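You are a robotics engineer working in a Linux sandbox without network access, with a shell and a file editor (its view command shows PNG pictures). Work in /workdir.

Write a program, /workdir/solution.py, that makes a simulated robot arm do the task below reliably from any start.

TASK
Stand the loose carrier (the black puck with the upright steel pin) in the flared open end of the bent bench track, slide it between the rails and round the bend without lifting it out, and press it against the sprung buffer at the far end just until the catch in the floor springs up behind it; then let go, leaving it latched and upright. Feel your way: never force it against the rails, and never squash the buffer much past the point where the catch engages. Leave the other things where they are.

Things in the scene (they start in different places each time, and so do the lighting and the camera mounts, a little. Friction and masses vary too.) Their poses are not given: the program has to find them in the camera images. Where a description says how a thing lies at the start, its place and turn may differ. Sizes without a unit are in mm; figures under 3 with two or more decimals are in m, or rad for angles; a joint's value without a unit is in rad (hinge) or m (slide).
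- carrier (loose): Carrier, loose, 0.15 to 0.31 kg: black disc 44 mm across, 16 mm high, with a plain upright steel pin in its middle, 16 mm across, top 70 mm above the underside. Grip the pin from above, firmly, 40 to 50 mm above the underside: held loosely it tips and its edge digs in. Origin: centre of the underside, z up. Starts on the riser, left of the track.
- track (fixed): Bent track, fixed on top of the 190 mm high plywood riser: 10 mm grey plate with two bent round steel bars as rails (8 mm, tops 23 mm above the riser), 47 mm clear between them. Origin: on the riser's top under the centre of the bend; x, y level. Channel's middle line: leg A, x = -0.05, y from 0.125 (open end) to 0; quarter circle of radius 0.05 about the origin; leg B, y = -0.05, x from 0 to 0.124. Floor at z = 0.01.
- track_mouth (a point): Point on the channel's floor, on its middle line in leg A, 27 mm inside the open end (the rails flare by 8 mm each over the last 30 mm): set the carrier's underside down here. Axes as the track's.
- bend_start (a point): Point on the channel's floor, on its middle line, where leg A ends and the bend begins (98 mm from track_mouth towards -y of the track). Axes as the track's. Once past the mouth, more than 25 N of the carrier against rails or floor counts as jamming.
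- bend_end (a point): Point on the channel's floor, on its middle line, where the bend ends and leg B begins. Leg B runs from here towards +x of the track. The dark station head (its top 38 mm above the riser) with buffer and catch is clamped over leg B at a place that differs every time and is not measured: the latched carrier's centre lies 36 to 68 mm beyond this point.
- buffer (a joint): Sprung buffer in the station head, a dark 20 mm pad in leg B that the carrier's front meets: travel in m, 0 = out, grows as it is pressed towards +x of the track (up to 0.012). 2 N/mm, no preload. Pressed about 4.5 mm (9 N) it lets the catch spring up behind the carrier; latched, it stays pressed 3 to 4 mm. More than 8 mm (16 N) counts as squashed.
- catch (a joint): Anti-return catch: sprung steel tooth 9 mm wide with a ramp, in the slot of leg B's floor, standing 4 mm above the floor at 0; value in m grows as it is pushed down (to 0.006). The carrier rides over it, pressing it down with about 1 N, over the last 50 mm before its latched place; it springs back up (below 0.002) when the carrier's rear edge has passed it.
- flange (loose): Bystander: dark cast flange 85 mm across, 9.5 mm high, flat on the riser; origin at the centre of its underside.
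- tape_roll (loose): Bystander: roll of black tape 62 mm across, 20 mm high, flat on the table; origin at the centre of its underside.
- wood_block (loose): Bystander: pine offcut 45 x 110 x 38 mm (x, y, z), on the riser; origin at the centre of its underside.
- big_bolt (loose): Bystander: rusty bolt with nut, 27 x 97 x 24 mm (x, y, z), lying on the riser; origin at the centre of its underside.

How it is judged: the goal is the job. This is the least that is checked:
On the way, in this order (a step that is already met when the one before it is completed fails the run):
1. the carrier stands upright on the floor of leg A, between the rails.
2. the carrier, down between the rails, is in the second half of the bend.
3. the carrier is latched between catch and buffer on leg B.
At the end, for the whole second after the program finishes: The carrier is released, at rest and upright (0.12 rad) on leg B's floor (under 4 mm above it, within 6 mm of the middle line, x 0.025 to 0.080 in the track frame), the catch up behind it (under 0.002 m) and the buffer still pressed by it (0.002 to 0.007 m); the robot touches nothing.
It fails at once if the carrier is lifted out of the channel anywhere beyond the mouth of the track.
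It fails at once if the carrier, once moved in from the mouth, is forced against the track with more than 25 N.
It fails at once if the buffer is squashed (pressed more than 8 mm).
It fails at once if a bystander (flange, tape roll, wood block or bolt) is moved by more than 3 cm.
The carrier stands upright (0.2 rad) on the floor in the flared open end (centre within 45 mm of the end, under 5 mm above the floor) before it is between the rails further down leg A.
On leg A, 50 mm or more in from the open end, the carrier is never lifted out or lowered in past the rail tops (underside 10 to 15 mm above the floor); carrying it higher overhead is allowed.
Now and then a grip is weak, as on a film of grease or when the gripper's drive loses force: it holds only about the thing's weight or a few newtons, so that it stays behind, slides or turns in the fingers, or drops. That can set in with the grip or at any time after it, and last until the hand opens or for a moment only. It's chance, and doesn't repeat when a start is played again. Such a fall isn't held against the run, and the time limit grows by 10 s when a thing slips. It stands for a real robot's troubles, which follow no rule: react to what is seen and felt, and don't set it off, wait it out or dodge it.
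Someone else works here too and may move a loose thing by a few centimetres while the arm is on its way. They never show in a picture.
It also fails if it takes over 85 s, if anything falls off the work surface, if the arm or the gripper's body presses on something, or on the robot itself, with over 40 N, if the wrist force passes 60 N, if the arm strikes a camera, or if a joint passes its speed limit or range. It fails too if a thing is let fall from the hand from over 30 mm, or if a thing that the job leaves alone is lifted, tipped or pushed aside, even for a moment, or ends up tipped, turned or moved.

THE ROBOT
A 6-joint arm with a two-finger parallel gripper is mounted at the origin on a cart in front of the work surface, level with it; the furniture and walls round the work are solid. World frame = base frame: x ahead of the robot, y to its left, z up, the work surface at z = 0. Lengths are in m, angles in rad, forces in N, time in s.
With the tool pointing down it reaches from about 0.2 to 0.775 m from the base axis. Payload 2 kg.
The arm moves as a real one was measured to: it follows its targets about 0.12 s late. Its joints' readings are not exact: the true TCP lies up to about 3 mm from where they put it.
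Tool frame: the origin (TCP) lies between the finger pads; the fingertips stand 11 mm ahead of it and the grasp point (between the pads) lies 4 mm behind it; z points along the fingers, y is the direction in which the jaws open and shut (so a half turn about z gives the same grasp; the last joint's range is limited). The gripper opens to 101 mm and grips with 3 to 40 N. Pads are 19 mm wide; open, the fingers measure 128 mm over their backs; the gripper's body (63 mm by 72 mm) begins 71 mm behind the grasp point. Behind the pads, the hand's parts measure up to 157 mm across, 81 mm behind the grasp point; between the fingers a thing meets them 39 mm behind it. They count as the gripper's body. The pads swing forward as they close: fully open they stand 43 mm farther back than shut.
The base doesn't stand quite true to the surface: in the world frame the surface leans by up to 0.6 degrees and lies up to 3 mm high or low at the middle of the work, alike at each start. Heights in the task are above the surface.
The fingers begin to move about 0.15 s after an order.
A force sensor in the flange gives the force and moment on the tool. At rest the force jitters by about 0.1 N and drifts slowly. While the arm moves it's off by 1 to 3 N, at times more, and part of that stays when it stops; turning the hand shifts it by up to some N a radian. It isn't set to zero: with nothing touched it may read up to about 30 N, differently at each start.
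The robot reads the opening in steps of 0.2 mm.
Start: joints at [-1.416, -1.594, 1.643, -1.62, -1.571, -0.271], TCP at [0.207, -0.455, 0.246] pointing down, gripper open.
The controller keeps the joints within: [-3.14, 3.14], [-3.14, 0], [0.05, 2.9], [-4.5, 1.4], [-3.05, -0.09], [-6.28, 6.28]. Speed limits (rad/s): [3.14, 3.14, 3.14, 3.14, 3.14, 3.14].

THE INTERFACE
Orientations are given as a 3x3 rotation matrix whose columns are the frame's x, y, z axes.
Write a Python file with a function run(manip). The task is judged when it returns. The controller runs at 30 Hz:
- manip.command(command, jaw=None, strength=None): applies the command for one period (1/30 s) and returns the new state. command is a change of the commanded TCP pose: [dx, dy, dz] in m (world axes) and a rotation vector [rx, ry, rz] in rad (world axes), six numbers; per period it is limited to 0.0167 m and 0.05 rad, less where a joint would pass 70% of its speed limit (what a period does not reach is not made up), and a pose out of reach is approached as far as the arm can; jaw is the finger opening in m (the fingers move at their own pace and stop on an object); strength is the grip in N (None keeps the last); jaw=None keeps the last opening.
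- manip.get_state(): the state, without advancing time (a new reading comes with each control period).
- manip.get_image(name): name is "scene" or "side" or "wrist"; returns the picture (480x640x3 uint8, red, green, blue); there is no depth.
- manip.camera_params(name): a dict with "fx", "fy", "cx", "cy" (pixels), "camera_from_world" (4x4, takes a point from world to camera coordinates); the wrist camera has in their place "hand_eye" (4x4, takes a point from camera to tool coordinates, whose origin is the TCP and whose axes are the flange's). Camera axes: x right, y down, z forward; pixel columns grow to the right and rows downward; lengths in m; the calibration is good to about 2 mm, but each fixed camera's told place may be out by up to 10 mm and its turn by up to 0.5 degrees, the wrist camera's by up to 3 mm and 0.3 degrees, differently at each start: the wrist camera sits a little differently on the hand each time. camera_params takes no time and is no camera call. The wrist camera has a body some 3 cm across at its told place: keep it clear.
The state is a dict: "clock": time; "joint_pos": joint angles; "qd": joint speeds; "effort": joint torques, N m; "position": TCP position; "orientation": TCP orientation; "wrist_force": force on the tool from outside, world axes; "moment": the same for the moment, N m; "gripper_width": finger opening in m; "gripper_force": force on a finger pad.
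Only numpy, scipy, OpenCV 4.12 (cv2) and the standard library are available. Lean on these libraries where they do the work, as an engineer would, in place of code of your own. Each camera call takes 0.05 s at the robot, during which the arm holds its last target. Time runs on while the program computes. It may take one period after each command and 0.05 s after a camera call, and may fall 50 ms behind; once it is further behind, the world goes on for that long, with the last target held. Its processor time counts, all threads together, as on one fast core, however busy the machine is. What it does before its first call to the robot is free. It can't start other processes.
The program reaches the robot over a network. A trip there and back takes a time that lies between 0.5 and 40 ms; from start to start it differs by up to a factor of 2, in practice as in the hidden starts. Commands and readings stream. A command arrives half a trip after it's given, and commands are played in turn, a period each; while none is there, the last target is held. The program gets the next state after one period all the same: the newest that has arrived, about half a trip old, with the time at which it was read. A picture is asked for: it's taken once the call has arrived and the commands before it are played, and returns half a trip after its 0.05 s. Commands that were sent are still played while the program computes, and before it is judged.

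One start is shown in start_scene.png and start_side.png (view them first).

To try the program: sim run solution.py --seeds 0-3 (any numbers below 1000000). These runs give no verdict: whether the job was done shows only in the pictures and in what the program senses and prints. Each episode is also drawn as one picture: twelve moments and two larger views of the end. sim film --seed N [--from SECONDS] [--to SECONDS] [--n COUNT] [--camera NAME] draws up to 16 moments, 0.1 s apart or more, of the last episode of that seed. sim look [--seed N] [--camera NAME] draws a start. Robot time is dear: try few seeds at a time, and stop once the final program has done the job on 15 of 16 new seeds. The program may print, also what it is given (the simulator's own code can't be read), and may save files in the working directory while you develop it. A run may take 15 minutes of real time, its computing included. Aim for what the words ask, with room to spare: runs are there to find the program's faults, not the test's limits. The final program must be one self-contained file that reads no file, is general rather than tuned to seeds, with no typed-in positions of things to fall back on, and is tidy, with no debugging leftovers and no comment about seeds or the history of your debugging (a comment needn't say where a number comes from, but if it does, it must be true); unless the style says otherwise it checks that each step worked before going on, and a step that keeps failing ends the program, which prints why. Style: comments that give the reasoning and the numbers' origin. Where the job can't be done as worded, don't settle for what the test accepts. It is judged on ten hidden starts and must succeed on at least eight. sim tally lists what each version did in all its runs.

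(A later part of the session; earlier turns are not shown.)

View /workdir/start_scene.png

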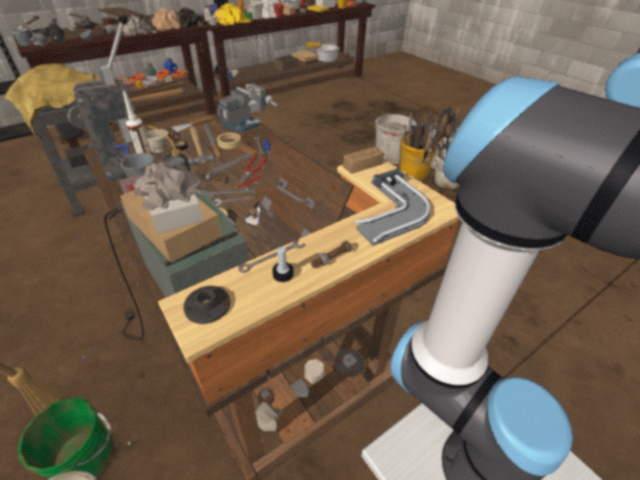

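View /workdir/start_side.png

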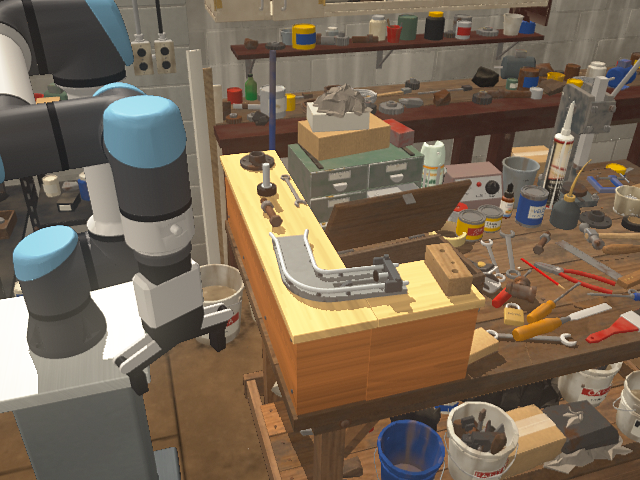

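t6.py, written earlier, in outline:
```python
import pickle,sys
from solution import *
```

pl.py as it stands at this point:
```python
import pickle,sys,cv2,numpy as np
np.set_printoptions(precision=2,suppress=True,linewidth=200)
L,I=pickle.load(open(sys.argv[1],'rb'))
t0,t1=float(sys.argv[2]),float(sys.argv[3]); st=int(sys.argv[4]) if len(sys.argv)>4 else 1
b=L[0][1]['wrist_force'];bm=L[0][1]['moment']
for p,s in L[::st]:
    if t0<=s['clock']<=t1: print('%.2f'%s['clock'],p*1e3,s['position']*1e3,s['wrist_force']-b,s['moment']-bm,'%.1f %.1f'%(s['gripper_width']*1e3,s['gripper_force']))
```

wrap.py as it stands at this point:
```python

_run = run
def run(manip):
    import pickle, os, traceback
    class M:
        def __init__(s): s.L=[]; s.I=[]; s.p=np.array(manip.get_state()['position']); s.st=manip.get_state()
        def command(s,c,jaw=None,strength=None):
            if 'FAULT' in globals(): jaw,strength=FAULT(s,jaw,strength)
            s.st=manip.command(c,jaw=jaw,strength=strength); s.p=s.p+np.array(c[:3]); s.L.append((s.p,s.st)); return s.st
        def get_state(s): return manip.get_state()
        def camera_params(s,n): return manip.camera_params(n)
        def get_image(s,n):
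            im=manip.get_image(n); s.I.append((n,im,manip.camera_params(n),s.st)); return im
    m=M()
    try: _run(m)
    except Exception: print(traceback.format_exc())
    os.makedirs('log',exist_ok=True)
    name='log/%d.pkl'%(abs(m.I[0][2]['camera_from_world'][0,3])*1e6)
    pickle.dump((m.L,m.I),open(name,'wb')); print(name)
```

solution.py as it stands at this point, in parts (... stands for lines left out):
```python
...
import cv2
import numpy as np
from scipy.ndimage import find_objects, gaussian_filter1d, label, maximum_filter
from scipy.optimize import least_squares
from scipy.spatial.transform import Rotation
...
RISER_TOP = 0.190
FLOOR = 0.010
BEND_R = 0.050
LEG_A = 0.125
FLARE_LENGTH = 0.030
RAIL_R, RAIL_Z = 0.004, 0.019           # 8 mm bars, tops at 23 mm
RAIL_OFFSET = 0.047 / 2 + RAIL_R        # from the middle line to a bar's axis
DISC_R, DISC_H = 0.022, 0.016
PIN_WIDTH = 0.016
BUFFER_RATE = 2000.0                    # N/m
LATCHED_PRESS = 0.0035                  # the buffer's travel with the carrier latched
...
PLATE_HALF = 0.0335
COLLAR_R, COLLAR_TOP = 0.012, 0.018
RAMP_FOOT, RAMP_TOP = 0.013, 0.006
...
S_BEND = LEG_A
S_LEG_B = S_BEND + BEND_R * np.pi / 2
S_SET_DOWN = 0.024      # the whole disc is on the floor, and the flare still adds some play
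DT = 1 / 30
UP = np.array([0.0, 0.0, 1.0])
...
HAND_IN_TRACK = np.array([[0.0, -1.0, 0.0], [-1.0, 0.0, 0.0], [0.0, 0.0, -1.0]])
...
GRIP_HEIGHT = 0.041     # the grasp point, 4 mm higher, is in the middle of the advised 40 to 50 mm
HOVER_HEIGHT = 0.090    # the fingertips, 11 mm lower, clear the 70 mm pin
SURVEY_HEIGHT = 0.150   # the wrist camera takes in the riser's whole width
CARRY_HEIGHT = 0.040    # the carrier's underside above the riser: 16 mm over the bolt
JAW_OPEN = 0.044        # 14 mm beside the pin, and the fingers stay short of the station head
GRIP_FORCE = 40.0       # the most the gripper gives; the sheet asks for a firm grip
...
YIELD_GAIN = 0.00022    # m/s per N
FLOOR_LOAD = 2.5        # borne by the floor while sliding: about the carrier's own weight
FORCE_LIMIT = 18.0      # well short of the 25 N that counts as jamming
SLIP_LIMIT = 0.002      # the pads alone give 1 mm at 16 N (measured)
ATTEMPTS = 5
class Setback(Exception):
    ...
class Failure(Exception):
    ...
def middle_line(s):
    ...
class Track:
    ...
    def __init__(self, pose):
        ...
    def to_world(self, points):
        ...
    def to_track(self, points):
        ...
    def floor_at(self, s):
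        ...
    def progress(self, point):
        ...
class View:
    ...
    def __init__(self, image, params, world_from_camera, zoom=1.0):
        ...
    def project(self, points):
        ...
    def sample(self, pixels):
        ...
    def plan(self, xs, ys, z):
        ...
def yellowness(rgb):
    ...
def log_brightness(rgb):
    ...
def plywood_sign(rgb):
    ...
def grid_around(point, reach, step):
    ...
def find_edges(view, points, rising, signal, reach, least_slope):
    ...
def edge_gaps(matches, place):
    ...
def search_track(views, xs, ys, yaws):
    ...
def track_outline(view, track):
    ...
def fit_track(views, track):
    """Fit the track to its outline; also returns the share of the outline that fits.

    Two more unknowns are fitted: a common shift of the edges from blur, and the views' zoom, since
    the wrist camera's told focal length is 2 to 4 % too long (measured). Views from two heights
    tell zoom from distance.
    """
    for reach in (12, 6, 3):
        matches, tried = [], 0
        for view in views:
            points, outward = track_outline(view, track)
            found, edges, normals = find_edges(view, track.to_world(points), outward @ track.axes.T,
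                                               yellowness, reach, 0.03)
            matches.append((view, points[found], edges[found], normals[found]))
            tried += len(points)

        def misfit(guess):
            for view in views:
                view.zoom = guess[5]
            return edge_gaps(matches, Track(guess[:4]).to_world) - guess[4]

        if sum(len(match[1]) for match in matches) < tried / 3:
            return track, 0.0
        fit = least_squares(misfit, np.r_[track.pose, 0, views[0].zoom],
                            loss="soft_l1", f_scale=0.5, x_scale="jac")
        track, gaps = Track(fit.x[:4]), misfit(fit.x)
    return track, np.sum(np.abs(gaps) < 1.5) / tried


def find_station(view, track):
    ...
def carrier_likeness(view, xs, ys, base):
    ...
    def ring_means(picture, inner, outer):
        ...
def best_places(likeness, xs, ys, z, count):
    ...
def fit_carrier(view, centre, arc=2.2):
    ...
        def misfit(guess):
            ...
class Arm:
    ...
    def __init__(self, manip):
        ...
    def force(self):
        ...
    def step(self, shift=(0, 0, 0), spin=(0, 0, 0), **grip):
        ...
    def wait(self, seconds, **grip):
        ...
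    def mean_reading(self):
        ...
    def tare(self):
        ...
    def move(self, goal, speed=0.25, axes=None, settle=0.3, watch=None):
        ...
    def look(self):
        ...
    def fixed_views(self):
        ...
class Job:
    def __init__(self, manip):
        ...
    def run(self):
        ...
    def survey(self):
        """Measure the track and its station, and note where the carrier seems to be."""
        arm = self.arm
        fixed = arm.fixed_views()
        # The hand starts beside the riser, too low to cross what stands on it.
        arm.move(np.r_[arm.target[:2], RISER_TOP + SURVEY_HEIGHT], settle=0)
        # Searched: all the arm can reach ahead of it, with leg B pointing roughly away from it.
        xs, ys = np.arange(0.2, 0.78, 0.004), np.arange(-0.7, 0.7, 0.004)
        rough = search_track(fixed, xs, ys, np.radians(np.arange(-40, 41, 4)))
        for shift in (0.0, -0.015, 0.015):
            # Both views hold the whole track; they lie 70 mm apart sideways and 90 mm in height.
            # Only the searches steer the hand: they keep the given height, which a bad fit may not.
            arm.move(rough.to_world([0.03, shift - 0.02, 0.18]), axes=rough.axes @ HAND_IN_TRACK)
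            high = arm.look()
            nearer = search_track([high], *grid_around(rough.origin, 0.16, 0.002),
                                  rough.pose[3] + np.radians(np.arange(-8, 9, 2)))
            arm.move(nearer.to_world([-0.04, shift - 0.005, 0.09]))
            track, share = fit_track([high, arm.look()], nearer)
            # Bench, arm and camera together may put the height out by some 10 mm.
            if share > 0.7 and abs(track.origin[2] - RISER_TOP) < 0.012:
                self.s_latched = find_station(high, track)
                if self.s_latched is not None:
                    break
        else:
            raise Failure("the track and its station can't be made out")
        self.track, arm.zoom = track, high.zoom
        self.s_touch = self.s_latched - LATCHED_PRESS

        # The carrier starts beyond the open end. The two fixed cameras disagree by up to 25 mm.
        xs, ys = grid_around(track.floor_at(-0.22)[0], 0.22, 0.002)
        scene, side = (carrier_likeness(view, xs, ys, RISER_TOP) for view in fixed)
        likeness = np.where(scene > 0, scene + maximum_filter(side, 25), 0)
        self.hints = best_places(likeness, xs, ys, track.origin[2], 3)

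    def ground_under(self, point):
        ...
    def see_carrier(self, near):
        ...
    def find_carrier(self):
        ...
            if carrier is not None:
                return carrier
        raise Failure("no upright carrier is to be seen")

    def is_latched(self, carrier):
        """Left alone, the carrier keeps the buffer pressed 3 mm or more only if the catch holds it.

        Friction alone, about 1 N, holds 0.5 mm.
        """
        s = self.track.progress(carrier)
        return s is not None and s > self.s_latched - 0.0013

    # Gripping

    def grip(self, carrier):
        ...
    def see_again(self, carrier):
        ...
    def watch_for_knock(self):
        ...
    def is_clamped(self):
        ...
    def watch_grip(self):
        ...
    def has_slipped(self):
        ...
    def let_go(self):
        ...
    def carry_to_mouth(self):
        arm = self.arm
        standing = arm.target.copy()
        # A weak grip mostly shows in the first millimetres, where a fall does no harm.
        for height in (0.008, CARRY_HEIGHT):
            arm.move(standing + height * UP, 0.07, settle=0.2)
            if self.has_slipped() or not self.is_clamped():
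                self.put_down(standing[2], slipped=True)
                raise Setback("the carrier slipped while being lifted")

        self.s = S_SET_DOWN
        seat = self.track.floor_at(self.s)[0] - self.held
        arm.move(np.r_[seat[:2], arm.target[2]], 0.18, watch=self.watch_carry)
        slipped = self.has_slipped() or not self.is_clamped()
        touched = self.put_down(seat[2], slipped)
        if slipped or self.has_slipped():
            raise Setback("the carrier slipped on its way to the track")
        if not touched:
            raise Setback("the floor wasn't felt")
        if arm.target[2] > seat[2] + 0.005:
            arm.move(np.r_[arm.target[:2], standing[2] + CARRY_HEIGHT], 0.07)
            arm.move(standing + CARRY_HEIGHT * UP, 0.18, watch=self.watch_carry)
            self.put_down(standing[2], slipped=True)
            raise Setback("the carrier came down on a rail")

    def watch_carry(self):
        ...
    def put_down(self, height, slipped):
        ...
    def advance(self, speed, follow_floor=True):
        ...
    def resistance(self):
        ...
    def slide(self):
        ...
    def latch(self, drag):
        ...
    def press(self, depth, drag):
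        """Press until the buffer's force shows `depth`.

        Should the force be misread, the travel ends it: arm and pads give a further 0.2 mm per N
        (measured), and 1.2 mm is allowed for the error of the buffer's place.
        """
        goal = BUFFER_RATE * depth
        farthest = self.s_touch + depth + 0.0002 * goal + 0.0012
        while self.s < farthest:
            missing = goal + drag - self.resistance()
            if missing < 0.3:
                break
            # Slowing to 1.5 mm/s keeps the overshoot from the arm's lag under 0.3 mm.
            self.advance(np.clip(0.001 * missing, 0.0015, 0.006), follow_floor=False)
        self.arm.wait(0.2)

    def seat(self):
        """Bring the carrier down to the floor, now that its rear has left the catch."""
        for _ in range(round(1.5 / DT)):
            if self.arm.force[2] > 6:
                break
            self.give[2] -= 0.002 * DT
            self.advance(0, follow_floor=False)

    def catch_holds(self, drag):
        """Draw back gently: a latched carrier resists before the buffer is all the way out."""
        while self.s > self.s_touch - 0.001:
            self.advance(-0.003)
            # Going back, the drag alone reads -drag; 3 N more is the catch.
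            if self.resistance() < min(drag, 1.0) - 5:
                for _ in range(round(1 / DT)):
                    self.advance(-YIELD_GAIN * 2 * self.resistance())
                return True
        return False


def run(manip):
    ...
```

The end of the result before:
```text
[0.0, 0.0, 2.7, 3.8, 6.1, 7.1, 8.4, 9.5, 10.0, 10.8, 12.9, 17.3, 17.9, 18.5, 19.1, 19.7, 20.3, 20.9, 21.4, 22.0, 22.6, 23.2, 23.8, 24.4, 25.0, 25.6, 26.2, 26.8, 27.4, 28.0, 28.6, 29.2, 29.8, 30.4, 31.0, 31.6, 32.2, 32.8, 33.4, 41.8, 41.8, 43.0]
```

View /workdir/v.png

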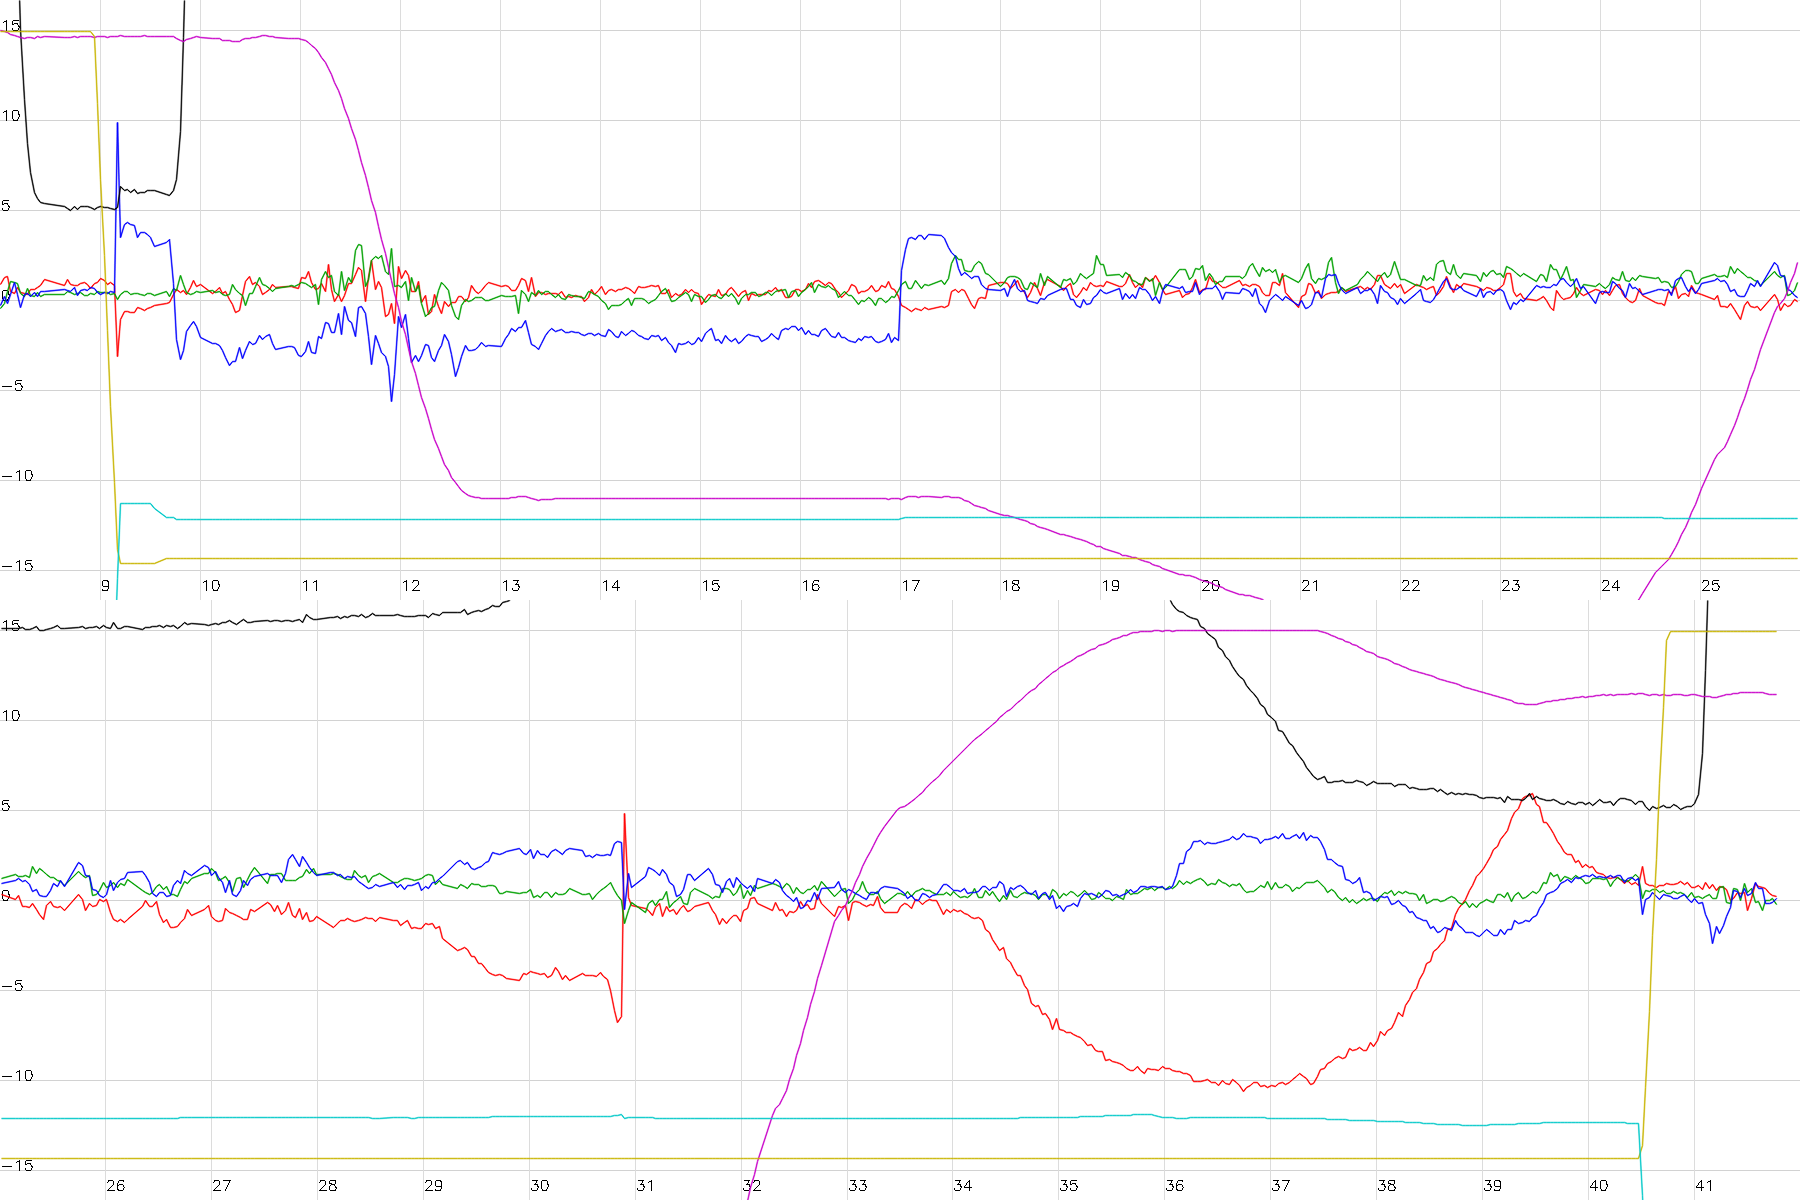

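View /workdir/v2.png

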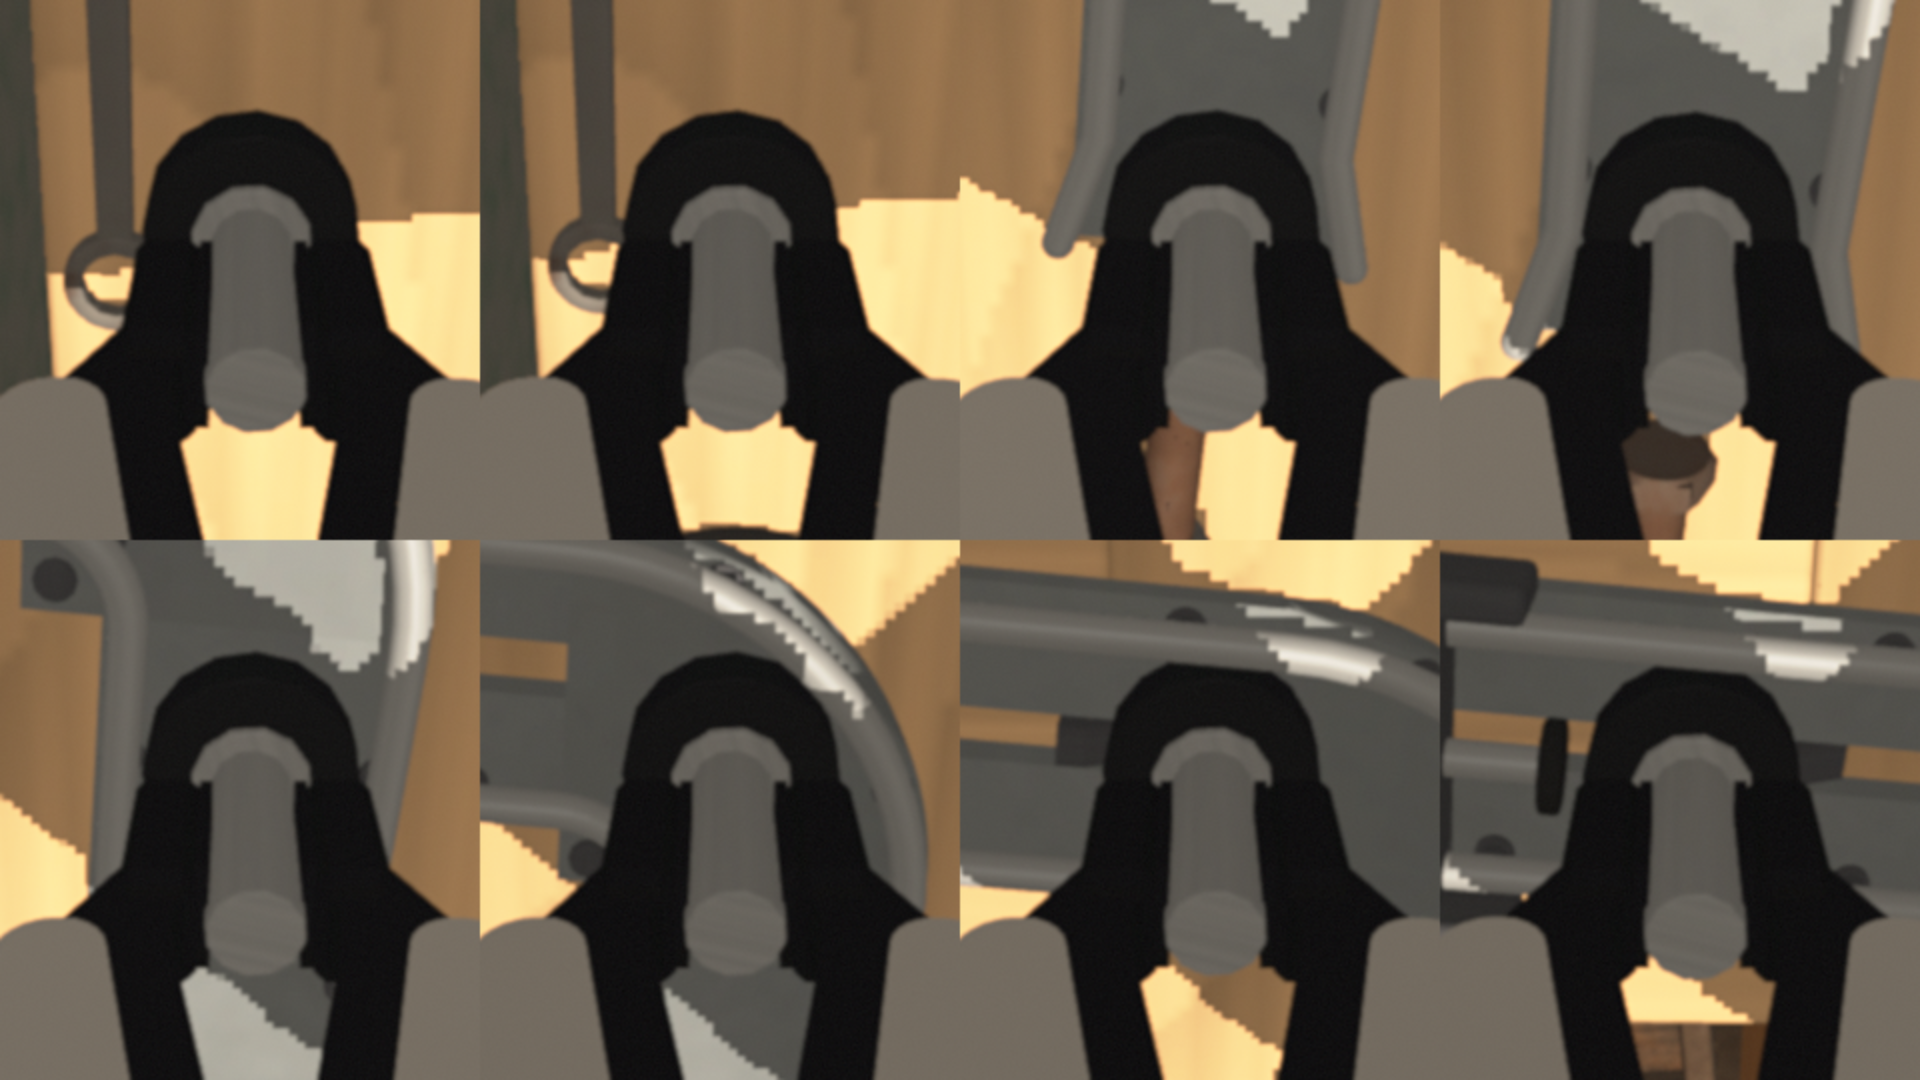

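```bash
cd /workdir; python3 - <<'E'
s=open('solution.py').read()
a='''        likeness = np.where(scene > 0, scene + maximum_filter(side, 25), 0)
'''
b='''        # Only places on the riser count: mostly plywood within 50 mm, seen from the steeper camera.
        on_riser = cv2.blur(plywood_sign(fixed[0].plan(xs, ys, RISER_TOP)), (51, 51)) > 0.3
        likeness = np.where(on_riser & (scene > 0), scene + maximum_filter(side, 25), 0)
'''
assert a in s
open('solution.py','w').write(s.replace(a,b))
E
cat > t8.py <<'E'
from t6 import *
import glob
for f in sorted(glob.glob('log/*.pkl')):
    L,I=pickle.load(open(f,'rb'));fixed=[V(I,0),V(I,1)]
    r=search_track(fixed,np.arange(0.2, 0.78, 0.004), np.arange(-0.7, 0.7, 0.004),np.radians(np.arange(-12, 13, 4)))
    xs, ys = grid_around(r.floor_at(-0.22)[0], 0.22, 0.002)
    scene, side = (carrier_likeness(view, xs, ys, RISER_TOP) for view in fixed)
    p=fixed[0].plan(xs, ys, RISER_TOP)
    on=cv2.blur(plywood_sign(p), (51, 51));on2=cv2.blur(((plywood_sign(p)>0)&(p[...,1]>140)).astype('f'), (51, 51))
    lk=np.where((scene > 0), scene + maximum_filter(side, 25), 0)
    print(f,end=' ')
    for h in best_places(lk,xs,ys,0,4):
        i,j=np.argmin(abs(xs-h[0])),np.argmin(abs(ys-h[1]));print(h[:2],'%.2f/%.2f/%.2f'%(lk[i,j],on[i,j],on2[i,j]),end=' | ')
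    print()
E
python3 t8.py
cat > fault.py <<'E'

import os as _os
_sc=open('scen.txt').read().split(); _me=_sc[0]; open('scen.txt','w').write(' '.join(_sc[1:])); print('SCENARIO',_me)
_J={'n':0,'on':None,'over':False}
_ji=Job.__init__
def _init(j,m): _J['j']=j; _ji(j,m)
Job.__init__=_init
def FAULT(m,jaw,strength):
    j=_J.get('j'); when,how,dur=_me.split(',')
    if _J['over'] or j is None or j.track is None: return jaw,strength
    if _J['on'] is None:
        if j.held is None: return jaw,strength
        p=j.track.to_track(m.st['position']+j.held)
        go={'grip':True,'top':p[2]>.038,'bolt':p[2]>.03 and p[1]<.215,'edge':p[2]>.03 and p[1]<.15,'down':p[1]<.11 and p[2]<.026,'legA':p[1]<.05,'bend':p[1]<-.03,
            'ramp':p[0]>j.s_latched-S_LEG_B-.056,'press':p[0]>j.s_touch-S_LEG_B+.002}[when]
        if not go: return jaw,strength
        _J['on']=m.st['clock']; print('FAULT at',round(_J['on'],1),p.round(3))
    if jaw is not None and jaw>.03: _J['over']=True; return jaw,40
    if m.st['clock']-_J['on']>float(dur): _J['over']=True; return 0.0,40
    return {'loose':(.0163,40),'weak':(0.0,3),'grease':(0.0,3)}[how]
def FAKE(st):
    when,how,dur=_me.split(',')
    if _J['on'] is not None and not _J['over'] and how!='weak' and st['gripper_width']>.012:
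        st=dict(st,gripper_width=.0146,gripper_force=33.)
    return st
E
sed -i "s/s.L.append((s.p,s.st)); return s.st/s.L.append((s.p,s.st)); return FAKE(s.st) if 'FAKE' in globals() else s.st/" wrap.py
cat > rf.sh <<'E'
cat solution.py dbg.py fault.py wrap.py > devf.py
while [ $# -gt 0 ]; do echo $2 > scen.txt; sim run devf.py --seeds $1 | grep -v -e '\.seat' -e '\.survey' -e ' run$' -e printed:| sed 's/array//g; s/np.float64//g; s/(forces smoothed[^)]*)//' | cut -c1-260; shift 2; done
E
bash rf.sh 10 grip,loose,99 11 bolt,loose,0.4 14 legA,loose,99 15 press,grease,99 17 edge,loose,0.4
```

```text
log/294330.pkl [0.41 0.14] 0.70/0.72/0.64 | 
log/294648.pkl [0.42 0.16] 1.16/0.52/0.78 | [0.45 0.31] 0.05/-0.32/0.32 | 
log/298622.pkl [0.44 0.13] 0.76/0.34/0.79 | 
log/300784.pkl [ 0.42 -0.02] 0.83/0.61/0.64 | 
log/301243.pkl [0.44 0.2 ] 1.08/0.38/0.78 | [0.43 0.31] 0.07/-0.40/0.31 | [ 0.24 -0.1 ] 0.02/0.66/0.00 | [0.41 0.3 ] 0.00/0.03/0.40 | 
log/302197.pkl [0.41 0.2 ] 1.06/0.72/0.69 | [0.23 0.21] 0.08/0.28/0.00 | [0.45 0.29] 0.01/0.06/0.44 | 
log/303511.pkl [0.42 0.15] 1.08/0.68/0.61 | 
log/304504.pkl [0.44 0.12] 0.50/0.73/0.77 | 
log/305819.pkl [0.42 0.19] 0.34/0.51/0.78 | 
log/305985.pkl [ 0.42 -0.02] 0.72/0.65/0.72 | 
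log/307286.pkl [0.45 0.09] 1.01/-0.04/0.43 | [0.22 0.3 ] 0.05/0.33/0.00 | [0.22 0.24] 0.05/0.19/0.00 | [0.22 0.15] 0.03/-0.06/0.00 | 
log/311143.pkl [0.46 0.19] 1.12/0.62/0.77 | [0.41 0.31] 0.16/0.05/0.30 | [0.25 0.21] 0.12/0.35/0.00 | [0.43 0.3 ] 0.07/-0.12/0.37 | 
log/313419.pkl [0.44 0.19] 1.46/0.67/0.72 | 
log/317310.pkl [0.45 0.08] 0.70/0.72/0.77 | 
log/322695.pkl [0.42 0.09] 0.14/0.27/0.57 | [0.21 0.26] 0.10/-0.21/0.00 | [0.42 0.3 ] 0.06/-0.03/0.52 | [0.23 0.2 ] 0.04/-0.27/0.00 | 
log/323761.pkl [0.44 0.17] 0.85/0.69/0.79 | 
log/325453.pkl [0.46 0.03] 0.72/0.66/0.75 | 
log/327543.pkl [0.42 0.15] 0.61/0.69/0.72 | 
seed 10: ran (50.88 s, 0.92 s of it while the program computed)
  peaks : {'wrist_N': 14.06, 'joint_speed': 0.38}
    SCENARIO grip,loose,99
      .grip t=9.3 F [-0.5 -0.3  3.4] (([0.4551, 0.1099, 0.1885]), ([ 0.0028,  0.0003, -0.041 ]))
    FAULT at 9.3 [-0.086  0.34   0.   ]
      .put_down t=12.6 F [ 0.2 -0.3  0.5] (False, (-0.005000000000000664))
    12.6 s: the carrier slipped while being lifted
      .grip t=17.1 F [-0.9  0.2  4.2] (([0.4579, 0.11  , 0.1885]), ([ 0.0028,  0.0003, -0.041 ]))
      .put_down t=24.4 F [-1.9  1.1  9.2] (True, (0.008833333333333311))
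      .slide t=40.3 F [-0.4  2.   2.6] ((1.2), ([-0.    ,  0.0002,  0.0012]))
      .press t=43.0 F [-11.8   2.6   3.2] (None, 'over 8.4', ([-0.    ,  0.0003,  0.0012]))
      .catch_holds t=46.8 F [0.4 1.1 2.7] (True, 'over 3.4', ([ 0.    ,  0.0004, -0.0007]))
      .is_latched True pressed 3.6  past catch 0.1
      .done t=48.1
      .BUFFER 3.2 mm
    The carrier is latched and released.
    log/304504.pkl
seed 10 drawn, picture: /workdir/pics/film_29_10.png
seed 11: ran (21.02 s, 1.27 s of it while the program computed)
  peaks : {'wrist_N': 5.27, 'joint_speed': 0.44}
    SCENARIO bolt,loose,0.4
      .grip t=9.3 F [-1.3 -0.3  4. ] (([0.4304, 0.1527, 0.1872]), ([-0.0006,  0.0002, -0.041 ]))
    FAULT at 11.6 [-0.063  0.21   0.04 ]
    12.2 s: the carrier fell out of the hand
    Giving up: no upright carrier is to be seen.
    log/303511.pkl
seed 11 drawn, picture: /workdir/pics/film_30_11.png
seed 14: ran (48.67 s, 0.97 s of it while the program computed)
  peaks : {'wrist_N': 15.43, 'joint_speed': 0.39}
    SCENARIO legA,loose,99
      .grip t=9.3 F [-1.  -0.3  3.1] (([0.4251, 0.1449, 0.1894]), ([-0.0001,  0.0004, -0.041 ]))
      .put_down t=17.0 F [-1.4  0.5  9.1] (True, (0.008500000000000126))
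    FAULT at 20.1 [-0.05   0.05   0.009]
    20.5 s: the carrier slipped in the fingers
      .is_latched False pressed -177.0  past catch -180.5
      .grip t=25.1 F [-0.6  0.6  2.6] (([ 0.4468, -0.2122,  0.1994]), ([-0.0001,  0.0005, -0.041 ]))
      .slide t=38.2 F [-0.9  2.3  1.8] ((0.9), ([0.0004, 0.0003, 0.002 ]))
      .press t=40.7 F [-11.5   1.2   0.4] (None, 'over 7.9', ([0.0004, 0.0005, 0.002 ]))
      .catch_holds t=44.6 F [0.1 0.4 2.5] (True, 'over 2.6', ([0.0004, 0.0009, 0.0001]))
      .is_latched True pressed 3.3  past catch -0.2
      .done t=46.0
      .BUFFER 3.5 mm
    The carrier is latched and released.
    log/327543.pkl
seed 14 drawn, picture: /workdir/pics/film_31_14.png
seed 15: ran (63.27 s, 1.02 s of it while the program computed)
  peaks : {'wrist_N': 13.97, 'joint_speed': 0.41}
    SCENARIO press,grease,99
      .grip t=9.3 F [-0.2 -0.   2.6] (([0.4432, 0.1587, 0.1965]), ([ 0.0035, -0.    , -0.041 ]))
      .put_down t=16.7 F [-2.7  1.1  9.7] (True, (0.008666666666667884))
      .slide t=32.7 F [-1.4  1.1  2.1] ((1.1), ([-0.0001,  0.    ,  0.0009]))
    FAULT at 33.6 [ 0.052 -0.05   0.011]
      .press t=34.7 F [-6.2  1.2  5.9] (None, 'over 8.8', ([-0.0001,  0.    ,  0.0009]))
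      .catch_holds t=38.1 F [ 1.7 -0.7  3.5] (False, 'over -1.0', ([-0.0001,  0.    ,  0.0007]))
      .press t=40.1 F [-6.   0.8  6.3] (None, 'over 9.6', ([-0.0001,  0.    ,  0.0007]))
      .catch_holds t=43.6 F [ 1.2 -0.1  3.4] (False, 'over -1.0', ([-0.0001,  0.    ,  0.0007]))
      .press t=45.7 F [-6.2  1.   6.1] (None, 'over 10.4', ([-0.0001,  0.    ,  0.0007]))
      .catch_holds t=49.5 F [ 1.6 -0.4  3.5] (False, 'over -1.0', ([-0.0001,  0.    ,  0.0005]))
    49.5 s: the catch doesn't hold
      .is_latched False pressed -0.6  past catch -4.1
      .grip t=54.0 F [-2.4  0.   4.6] (([ 0.5539, -0.2715,  0.2065]), ([ 0.0018,  0.0003, -0.041 ]))
      .slide t=54.0 F [-2.4  0.   4.6] ((0.0), ([0.0001, 0.0009, 0.    ]))
      .press t=55.9 F [-10.6   1.1   3. ] (None, 'over 6.7', ([0.0001, 0.0009, 0.    ]))
      .catch_holds t=59.2 F [ 0.4 -0.8  3.2] (True, 'over 1.9', ([ 0.0001,  0.0009, -0.0009]))
      .is_latched True pressed 3.8  past catch 0.3
      .done t=60.6
      .BUFFER 3.3 mm
    The carrier is latched and released.
    log/294648.pkl
seed 15 drawn, picture: /workdir/pics/film_32_15.png
seed 17: ran (49.49 s, 0.93 s of it while the program computed)
  peaks : {'wrist_N': 14.66, 'joint_speed': 0.39}
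    SCENARIO edge,loose,0.4
      .grip t=8.8 F [-0.5  0.2  2.3] (([0.4587, 0.0138, 0.1916]), ([ 0.0007,  0.0003, -0.041 ]))
    FAULT at 10.8 [-0.048  0.148  0.04 ]
      .put_down t=18.8 F [ 0.3 -0.4 -2.9] (False, (0.004833333333335139))
    18.8 s: the carrier slipped on its way to the track
      .is_latched False pressed -227.7  past catch -231.2
      .grip t=23.3 F [-2.6  0.4  3.8] (([ 0.4419, -0.1429,  0.2016]), ([ 0.0003,  0.0003, -0.041 ]))
      .slide t=39.3 F [-0.2  1.6  2.6] ((1.2), ([0.0002, 0.0001, 0.0015]))
      .press t=41.7 F [-11.1   2.5   0.7] (None, 'over 8.6', ([0.0002, 0.0003, 0.0015]))
      .catch_holds t=45.4 F [0.  0.8 3. ] (True, 'over 3.9', ([ 0.0002,  0.0005, -0.0002]))
      .is_latched True pressed 4.4  past catch 0.9
      .done t=46.8
      .BUFFER 3.3 mm
    The carrier is latched and released.
    log/325453.pkl
seed 17 drawn, picture: /workdir/pics/film_33_17.png
```

```bash
cd /workdir; sim film --seed 11 --from 11.5 --to 13.2 --n 16 --camera wrist; python3 -c "
import pickle,cv2,numpy as np
L,I=pickle.load(open('log/303511.pkl','rb'));print([round(i[3]['clock'],1) for i in I])
a=[I[k][1] for k in (10,11,12,13)]
cv2.imwrite('v2.png',np.vstack([np.hstack(a[i:i+2]) for i in (0,2)])[...,::-1])"; python3 pl.py log/325453.pkl 10.7 19 12; cp pics/$(ls -t pics | head -1) v.png
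```

View /workdir/v.png

View /workdir/v2.png

```text
picture: /workdir/pics/part_0_11.png
[0.0, 0.0, 2.6, 3.7, 5.9, 6.9, 8.2, 9.3, 9.7, 10.5, 13.4, 14.4, 16.0, 17.3, 18.4, 19.5]
10.72 [ 444.82 -106.05  272.57] [449.51 -66.18 272.49] [ 0.76  0.85 -1.56] [-0.11  0.05 -0.24] 14.4 34.7
11.12 [ 441.18 -138.99  272.57] [ 441.38 -137.04  272.49] [-3.7  -2.94 -0.89] [-0.83  0.52 -0.23] 16.4 1.5
11.62 [ 441.18 -138.99  272.4 ] [ 441.15 -139.12  272.99] [-2.07  1.38  7.23] [ 0.17  0.9  -0.23] 11.9 34.8
12.02 [ 441.18 -138.99  271.4 ] [ 441.12 -139.03  272.16] [0.23 0.02 1.49] [-0.06  0.3  -0.22] 14.9 5.9
12.42 [ 441.18 -138.99  269.4 ] [ 441.12 -139.03  270.19] [-0.34  0.05  1.27] [-0.07  0.28 -0.22] 15.1 5.9
12.82 [ 441.18 -138.99  267.4 ] [ 441.15 -139.05  268.24] [-0.24  0.29  1.25] [-0.07  0.29 -0.21] 15.1 5.9
13.22 [ 441.18 -138.99  265.4 ] [ 441.12 -139.01  266.21] [-0.15 -0.13  1.19] [-0.05  0.31 -0.2 ] 15.4 5.9
13.62 [ 441.18 -138.99  263.4 ] [ 441.1  -139.01  264.2 ] [-0.42 -0.21  0.75] [-0.07  0.29 -0.21] 15.4 5.9
14.02 [ 441.18 -138.99  261.4 ] [ 441.12 -139.05  262.24] [-0.6   0.27  0.93] [-0.07  0.29 -0.21] 15.4 5.9
14.42 [ 441.18 -138.99  259.4 ] [ 441.11 -139.    260.17] [-0.26  0.66  1.21] [-0.07  0.31 -0.22] 15.4 5.9
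14.82 [ 441.18 -138.99  257.4 ] [ 441.12 -139.04  258.21] [0.04 0.76 0.74] [-0.09  0.32 -0.24] 15.6 5.9
15.22 [ 441.18 -138.99  255.4 ] [ 441.11 -139.02  256.19] [0.12 0.77 0.8 ] [-0.08  0.34 -0.23] 15.6 5.9
15.62 [ 441.18 -138.99  253.4 ] [ 441.11 -139.02  254.2 ] [-0.28  0.21  0.76] [-0.07  0.33 -0.21] 15.6 5.9
16.02 [ 441.18 -138.99  251.4 ] [ 441.11 -139.03  252.21] [-0.73  0.18  1.46] [-0.06  0.33 -0.21] 15.6 5.9
16.42 [ 441.18 -138.99  249.4 ] [ 441.12 -139.04  250.23] [-0.18  0.46  1.58] [-0.07  0.36 -0.22] 15.6 5.9
16.82 [ 441.18 -138.99  247.4 ] [ 441.11 -139.02  248.2 ] [-0.31  0.59  1.52] [-0.08  0.37 -0.22] 15.6 5.9
17.22 [ 441.18 -138.99  245.4 ] [ 441.1  -139.01  246.2 ] [-0.57  0.57  0.79] [-0.07  0.35 -0.23] 15.6 5.9
17.62 [ 441.18 -138.99  243.4 ] [ 441.08 -139.05  244.2 ] [-1.03  0.46  1.05] [-0.09  0.36 -0.22] 15.6 5.9
18.02 [ 441.18 -138.99  241.4 ] [ 441.09 -139.01  242.18] [-0.63  0.43  1.09] [-0.1   0.37 -0.23] 15.6 5.9
18.42 [ 441.18 -138.99  239.4 ] [ 441.08 -139.03  240.19] [-0.62  0.39  1.15] [-0.07  0.39 -0.22] 15.6 5.9
18.82 [ 441.18 -138.99  237.4 ] [ 441.1  -139.03  238.21] [-0.99  0.56  1.56] [-0.08  0.41 -0.22] 15.6 5.9
```

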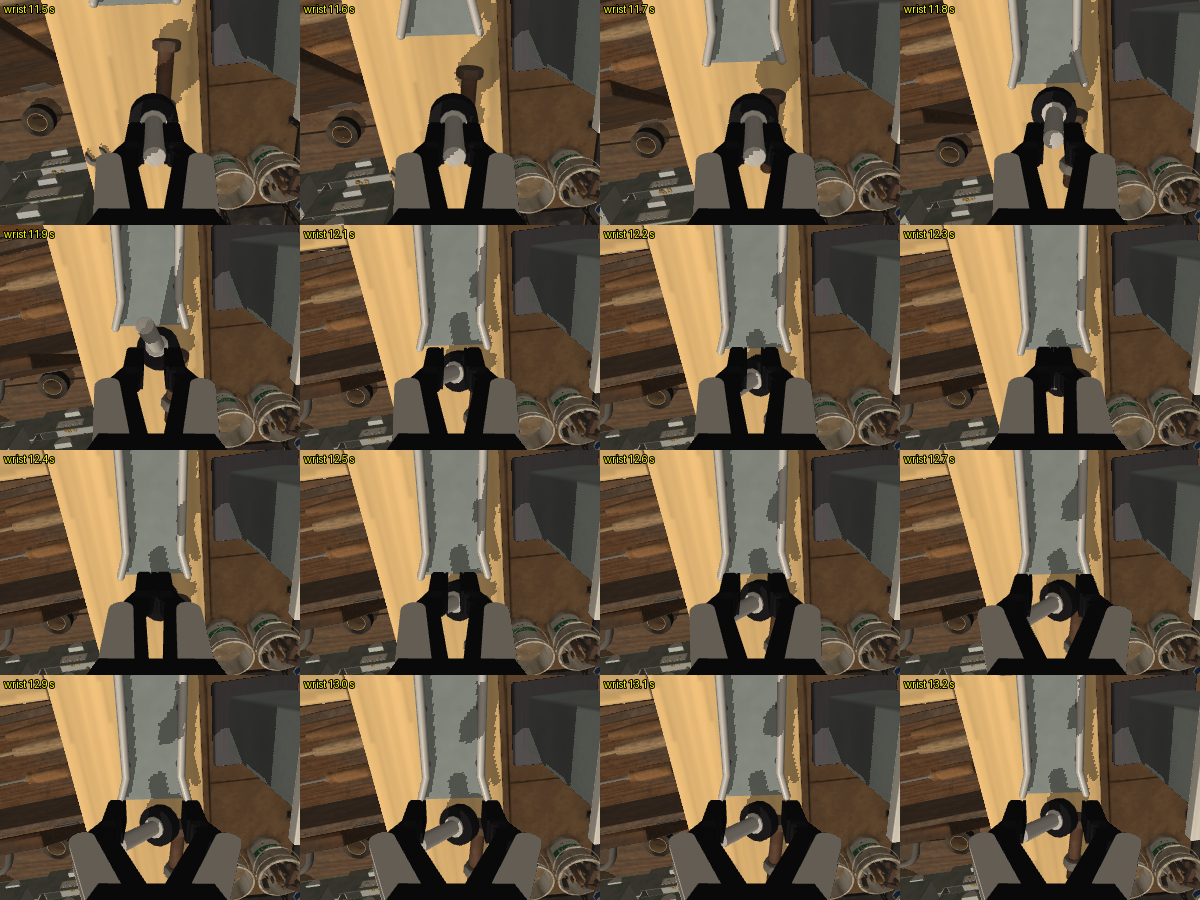

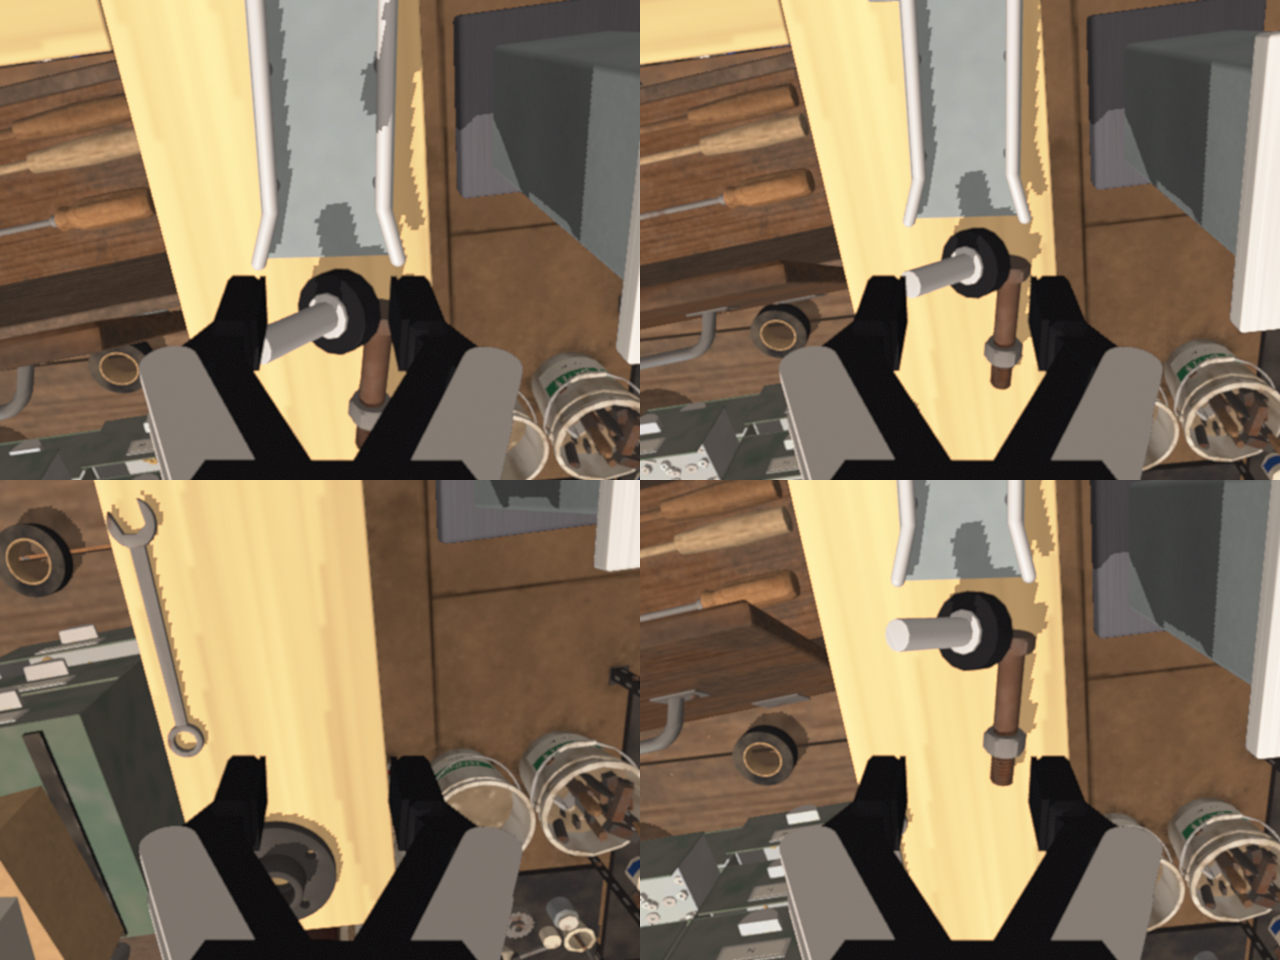

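```bash
cd /workdir; python3 - <<'E'
s=open('solution.py').read()
def rep(a,b):
    global s
    assert s.count(a)==1,a
    s=s.replace(a,b)
rep('''        # Only places on the riser count: mostly plywood within 50 mm, seen from the steeper camera.
        on_riser = cv2.blur(plywood_sign(fixed[0].plan(xs, ys, RISER_TOP)), (51, 51)) > 0.3
''','''        # Only places on the riser count. Within 50 mm of the carrier, 40 to 80 % is lit plywood in
        # the scene camera (measured); the brown floor and bench are much darker.
        plan = fixed[0].plan(xs, ys, RISER_TOP)
        lit_plywood = (plywood_sign(plan) > 0) & (plan[..., 1] > 130)
        on_riser = cv2.blur(lit_plywood.astype(np.float32), (51, 51)) > 0.2
''')
rep('''follow_floor=False)
        self.arm.wait(0.2)
''','''follow_floor=False)
        self.arm.wait(0.2)
        if goal + drag - self.resistance() > 3:
            raise Setback("the carrier gives way in the fingers instead of pressing the buffer")
''')
rep("            # Going back, the drag alone reads -drag; 3 N more is the catch.\n","            # About 1 N of the drag is friction (measured), which now acts the other way; a pull of\n            # 3 N beyond that is the catch.\n")
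rep('''                for _ in range(round(1 / DT)):
''','''                # Take the load off again, so that nothing springs when the fingers open.
                for _ in range(round(1 / DT)):
''')
rep("the wrist camera's told focal length is 2 to 4 % too long (measured).","the wrist camera's focal length is up to 4 % shorter than told (measured).")
rep("        Friction alone, about 1 N, holds 0.5 mm.\n","        Friction alone, about 1 N, holds 0.5 mm: the threshold lies half way between the two.\n")
rep("s > self.s_latched - 0.0013","s > self.s_latched - 0.0015")
rep('''        if arm.target[2] > seat[2] + 0.005:
''','''        if arm.target[2] > seat[2] + 0.005:
            # It can't be let go up there: take it back to where it stood.
''')
open('solution.py','w').write(s)
E
bash rf.sh 15 press,grease,99 19 top,loose,99 21 ramp,weak,99 23 down,loose,0.3; awk 'length>105' solution.py; python3 -m pyflakes solution.py
```

```text
seed 15: ran (38.54 s, 0.67 s of it while the program computed)
  peaks : {'wrist_N': 9.01, 'joint_speed': 0.41}
    SCENARIO press,grease,99
      .grip t=9.2 F [0.2 0.1 2.8] (([0.4432, 0.1587, 0.1966]), ([ 0.0036, -0.0001, -0.041 ]))
      .put_down t=16.6 F [-2.9  1.1  9.8] (True, (0.008666666666667884))
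      .slide t=32.5 F [-0.8  0.9  2.2] ((1.1), ([-0.0001,  0.    ,  0.001 ]))
    FAULT at 33.4 [ 0.052 -0.05   0.011]
    34.5 s: the carrier gives way in the fingers instead of pressing the buffer
      .is_latched True pressed 3.7  past catch 0.2
      .done t=35.9
      .BUFFER 3.2 mm
    The carrier is latched and released.
    log/294648.pkl
seed 15 drawn, picture: /workdir/pics/film_34_15.png
seed 19: ran (71.19 s, 1.48 s of it while the program computed)
  peaks : {'wrist_N': 13.84, 'joint_speed': 0.38}
    SCENARIO top,loose,99
    9.6 s: the grip has given way
    14.1 s: the grip has given way
      .grip t=18.6 F [-0.  -0.3  2.7] (([0.4309, 0.1906, 0.1886]), ([ 0.0022,  0.0006, -0.041 ]))
    FAULT at 19.8 [-0.119  0.421  0.039]
      .put_down t=29.3 F [-0.1  0.5  0.8] (False, (0.004833333333334695))
    29.3 s: the carrier slipped on its way to the track
      .grip t=36.9 F [-0.6 -0.2  2.4] (([0.4257, 0.1909, 0.1886]), ([ 0.0022,  0.0005, -0.041 ]))
      .put_down t=44.7 F [-2.4  0.8  9.8] (True, (0.008500000000000014))
      .slide t=60.8 F [-1.3  1.8  2.8] ((2.0), ([0.0001, 0.0008, 0.0008]))
      .press t=63.3 F [-12.    3.1   2.6] (None, 'over 8.6', ([0.0001, 0.001 , 0.0008]))
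      .catch_holds t=67.0 F [0.2 1.  3.2] (True, 'over 3.8', ([ 0.0001,  0.0012, -0.001 ]))
      .is_latched True pressed 4.0  past catch 0.5
      .done t=68.5
      .BUFFER 3.5 mm
    The carrier is latched and released.
    log/302197.pkl
seed 19 drawn, picture: /workdir/pics/film_35_19.png
seed 21: ran (46.54 s, 0.9 s of it while the program computed)
  peaks : {'wrist_N': 14.88, 'joint_speed': 0.4}
    SCENARIO ramp,weak,99
      .grip t=8.8 F [-1.5 -0.2  3. ] (([0.4496, 0.0936, 0.1888]), ([ 0.0002,  0.0005, -0.041 ]))
      .put_down t=16.0 F [-1.9  0.5 10.2] (True, (0.00866666666666669))
    FAULT at 25.5 [-0.009 -0.049  0.009]
    25.6 s: the grip has given way
      .is_latched False pressed -52.1  past catch -55.6
      .grip t=30.0 F [-0.8  0.7  2.7] (([ 0.471 , -0.2896,  0.1988]), ([ 0.0001,  0.0004, -0.041 ]))
      .slide t=36.4 F [-1.8  2.   2.5] ((2.0), ([0.    , 0.0003, 0.0021]))
      .press t=38.7 F [-11.    1.8  -0.2] (None, 'over 8.6', ([0.    , 0.0004, 0.0021]))
      .catch_holds t=42.4 F [0.3 1.3 3. ] (True, 'over 3.7', ([0.    , 0.0006, 0.0002]))
      .is_latched True pressed 4.0  past catch 0.5
      .done t=43.8
      .BUFFER 3.2 mm
    The carrier is latched and released.
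    log/307286.pkl
seed 21 drawn, picture: /workdir/pics/film_36_21.png
seed 23: ran (53.48 s, 1.45 s of it while the program computed)
  peaks : {'wrist_N': 15.62, 'joint_speed': 0.38}; upsets: ['carrier was moved 27 mm at 4.7 s']
    SCENARIO down,loose,0.3
    9.3 s: the grip has given way
    13.7 s: the grip has given way
      .grip t=18.1 F [-1.6 -0.4  3.8] (([0.4411, 0.1476, 0.1942]), ([-0.    ,  0.0001, -0.041 ]))
    FAULT at 21.8 [-0.05   0.101  0.026]
      .put_down t=22.5 F [-2.2  1.7 13.8] (True, (0.023833333333333657))
    22.5 s: the carrier slipped on its way to the track
      .is_latched False pressed -231.5  past catch -235.0
      .grip t=26.9 F [-1.1  0.7  3.7] (([ 0.4692, -0.1252,  0.2042]), ([-0.    ,  0.0001, -0.041 ]))
      .slide t=43.1 F [-1.3  0.3  2.2] ((1.6), ([ 0.0004, -0.    ,  0.0016]))
      .press t=45.5 F [-11.3   1.    0.3] (None, 'over 8.7', ([ 0.0004, -0.    ,  0.0016]))
      .catch_holds t=49.4 F [0.2 0.2 3. ] (True, 'over 3.5', ([ 0.0004, -0.    , -0.0002]))
      .is_latched True pressed 4.1  past catch 0.6
      .done t=50.8
      .BUFFER 3.1 mm
    The carrier is latched and released.
    log/294330.pkl
seed 23 drawn, picture: /workdir/pics/film_37_23.png
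```

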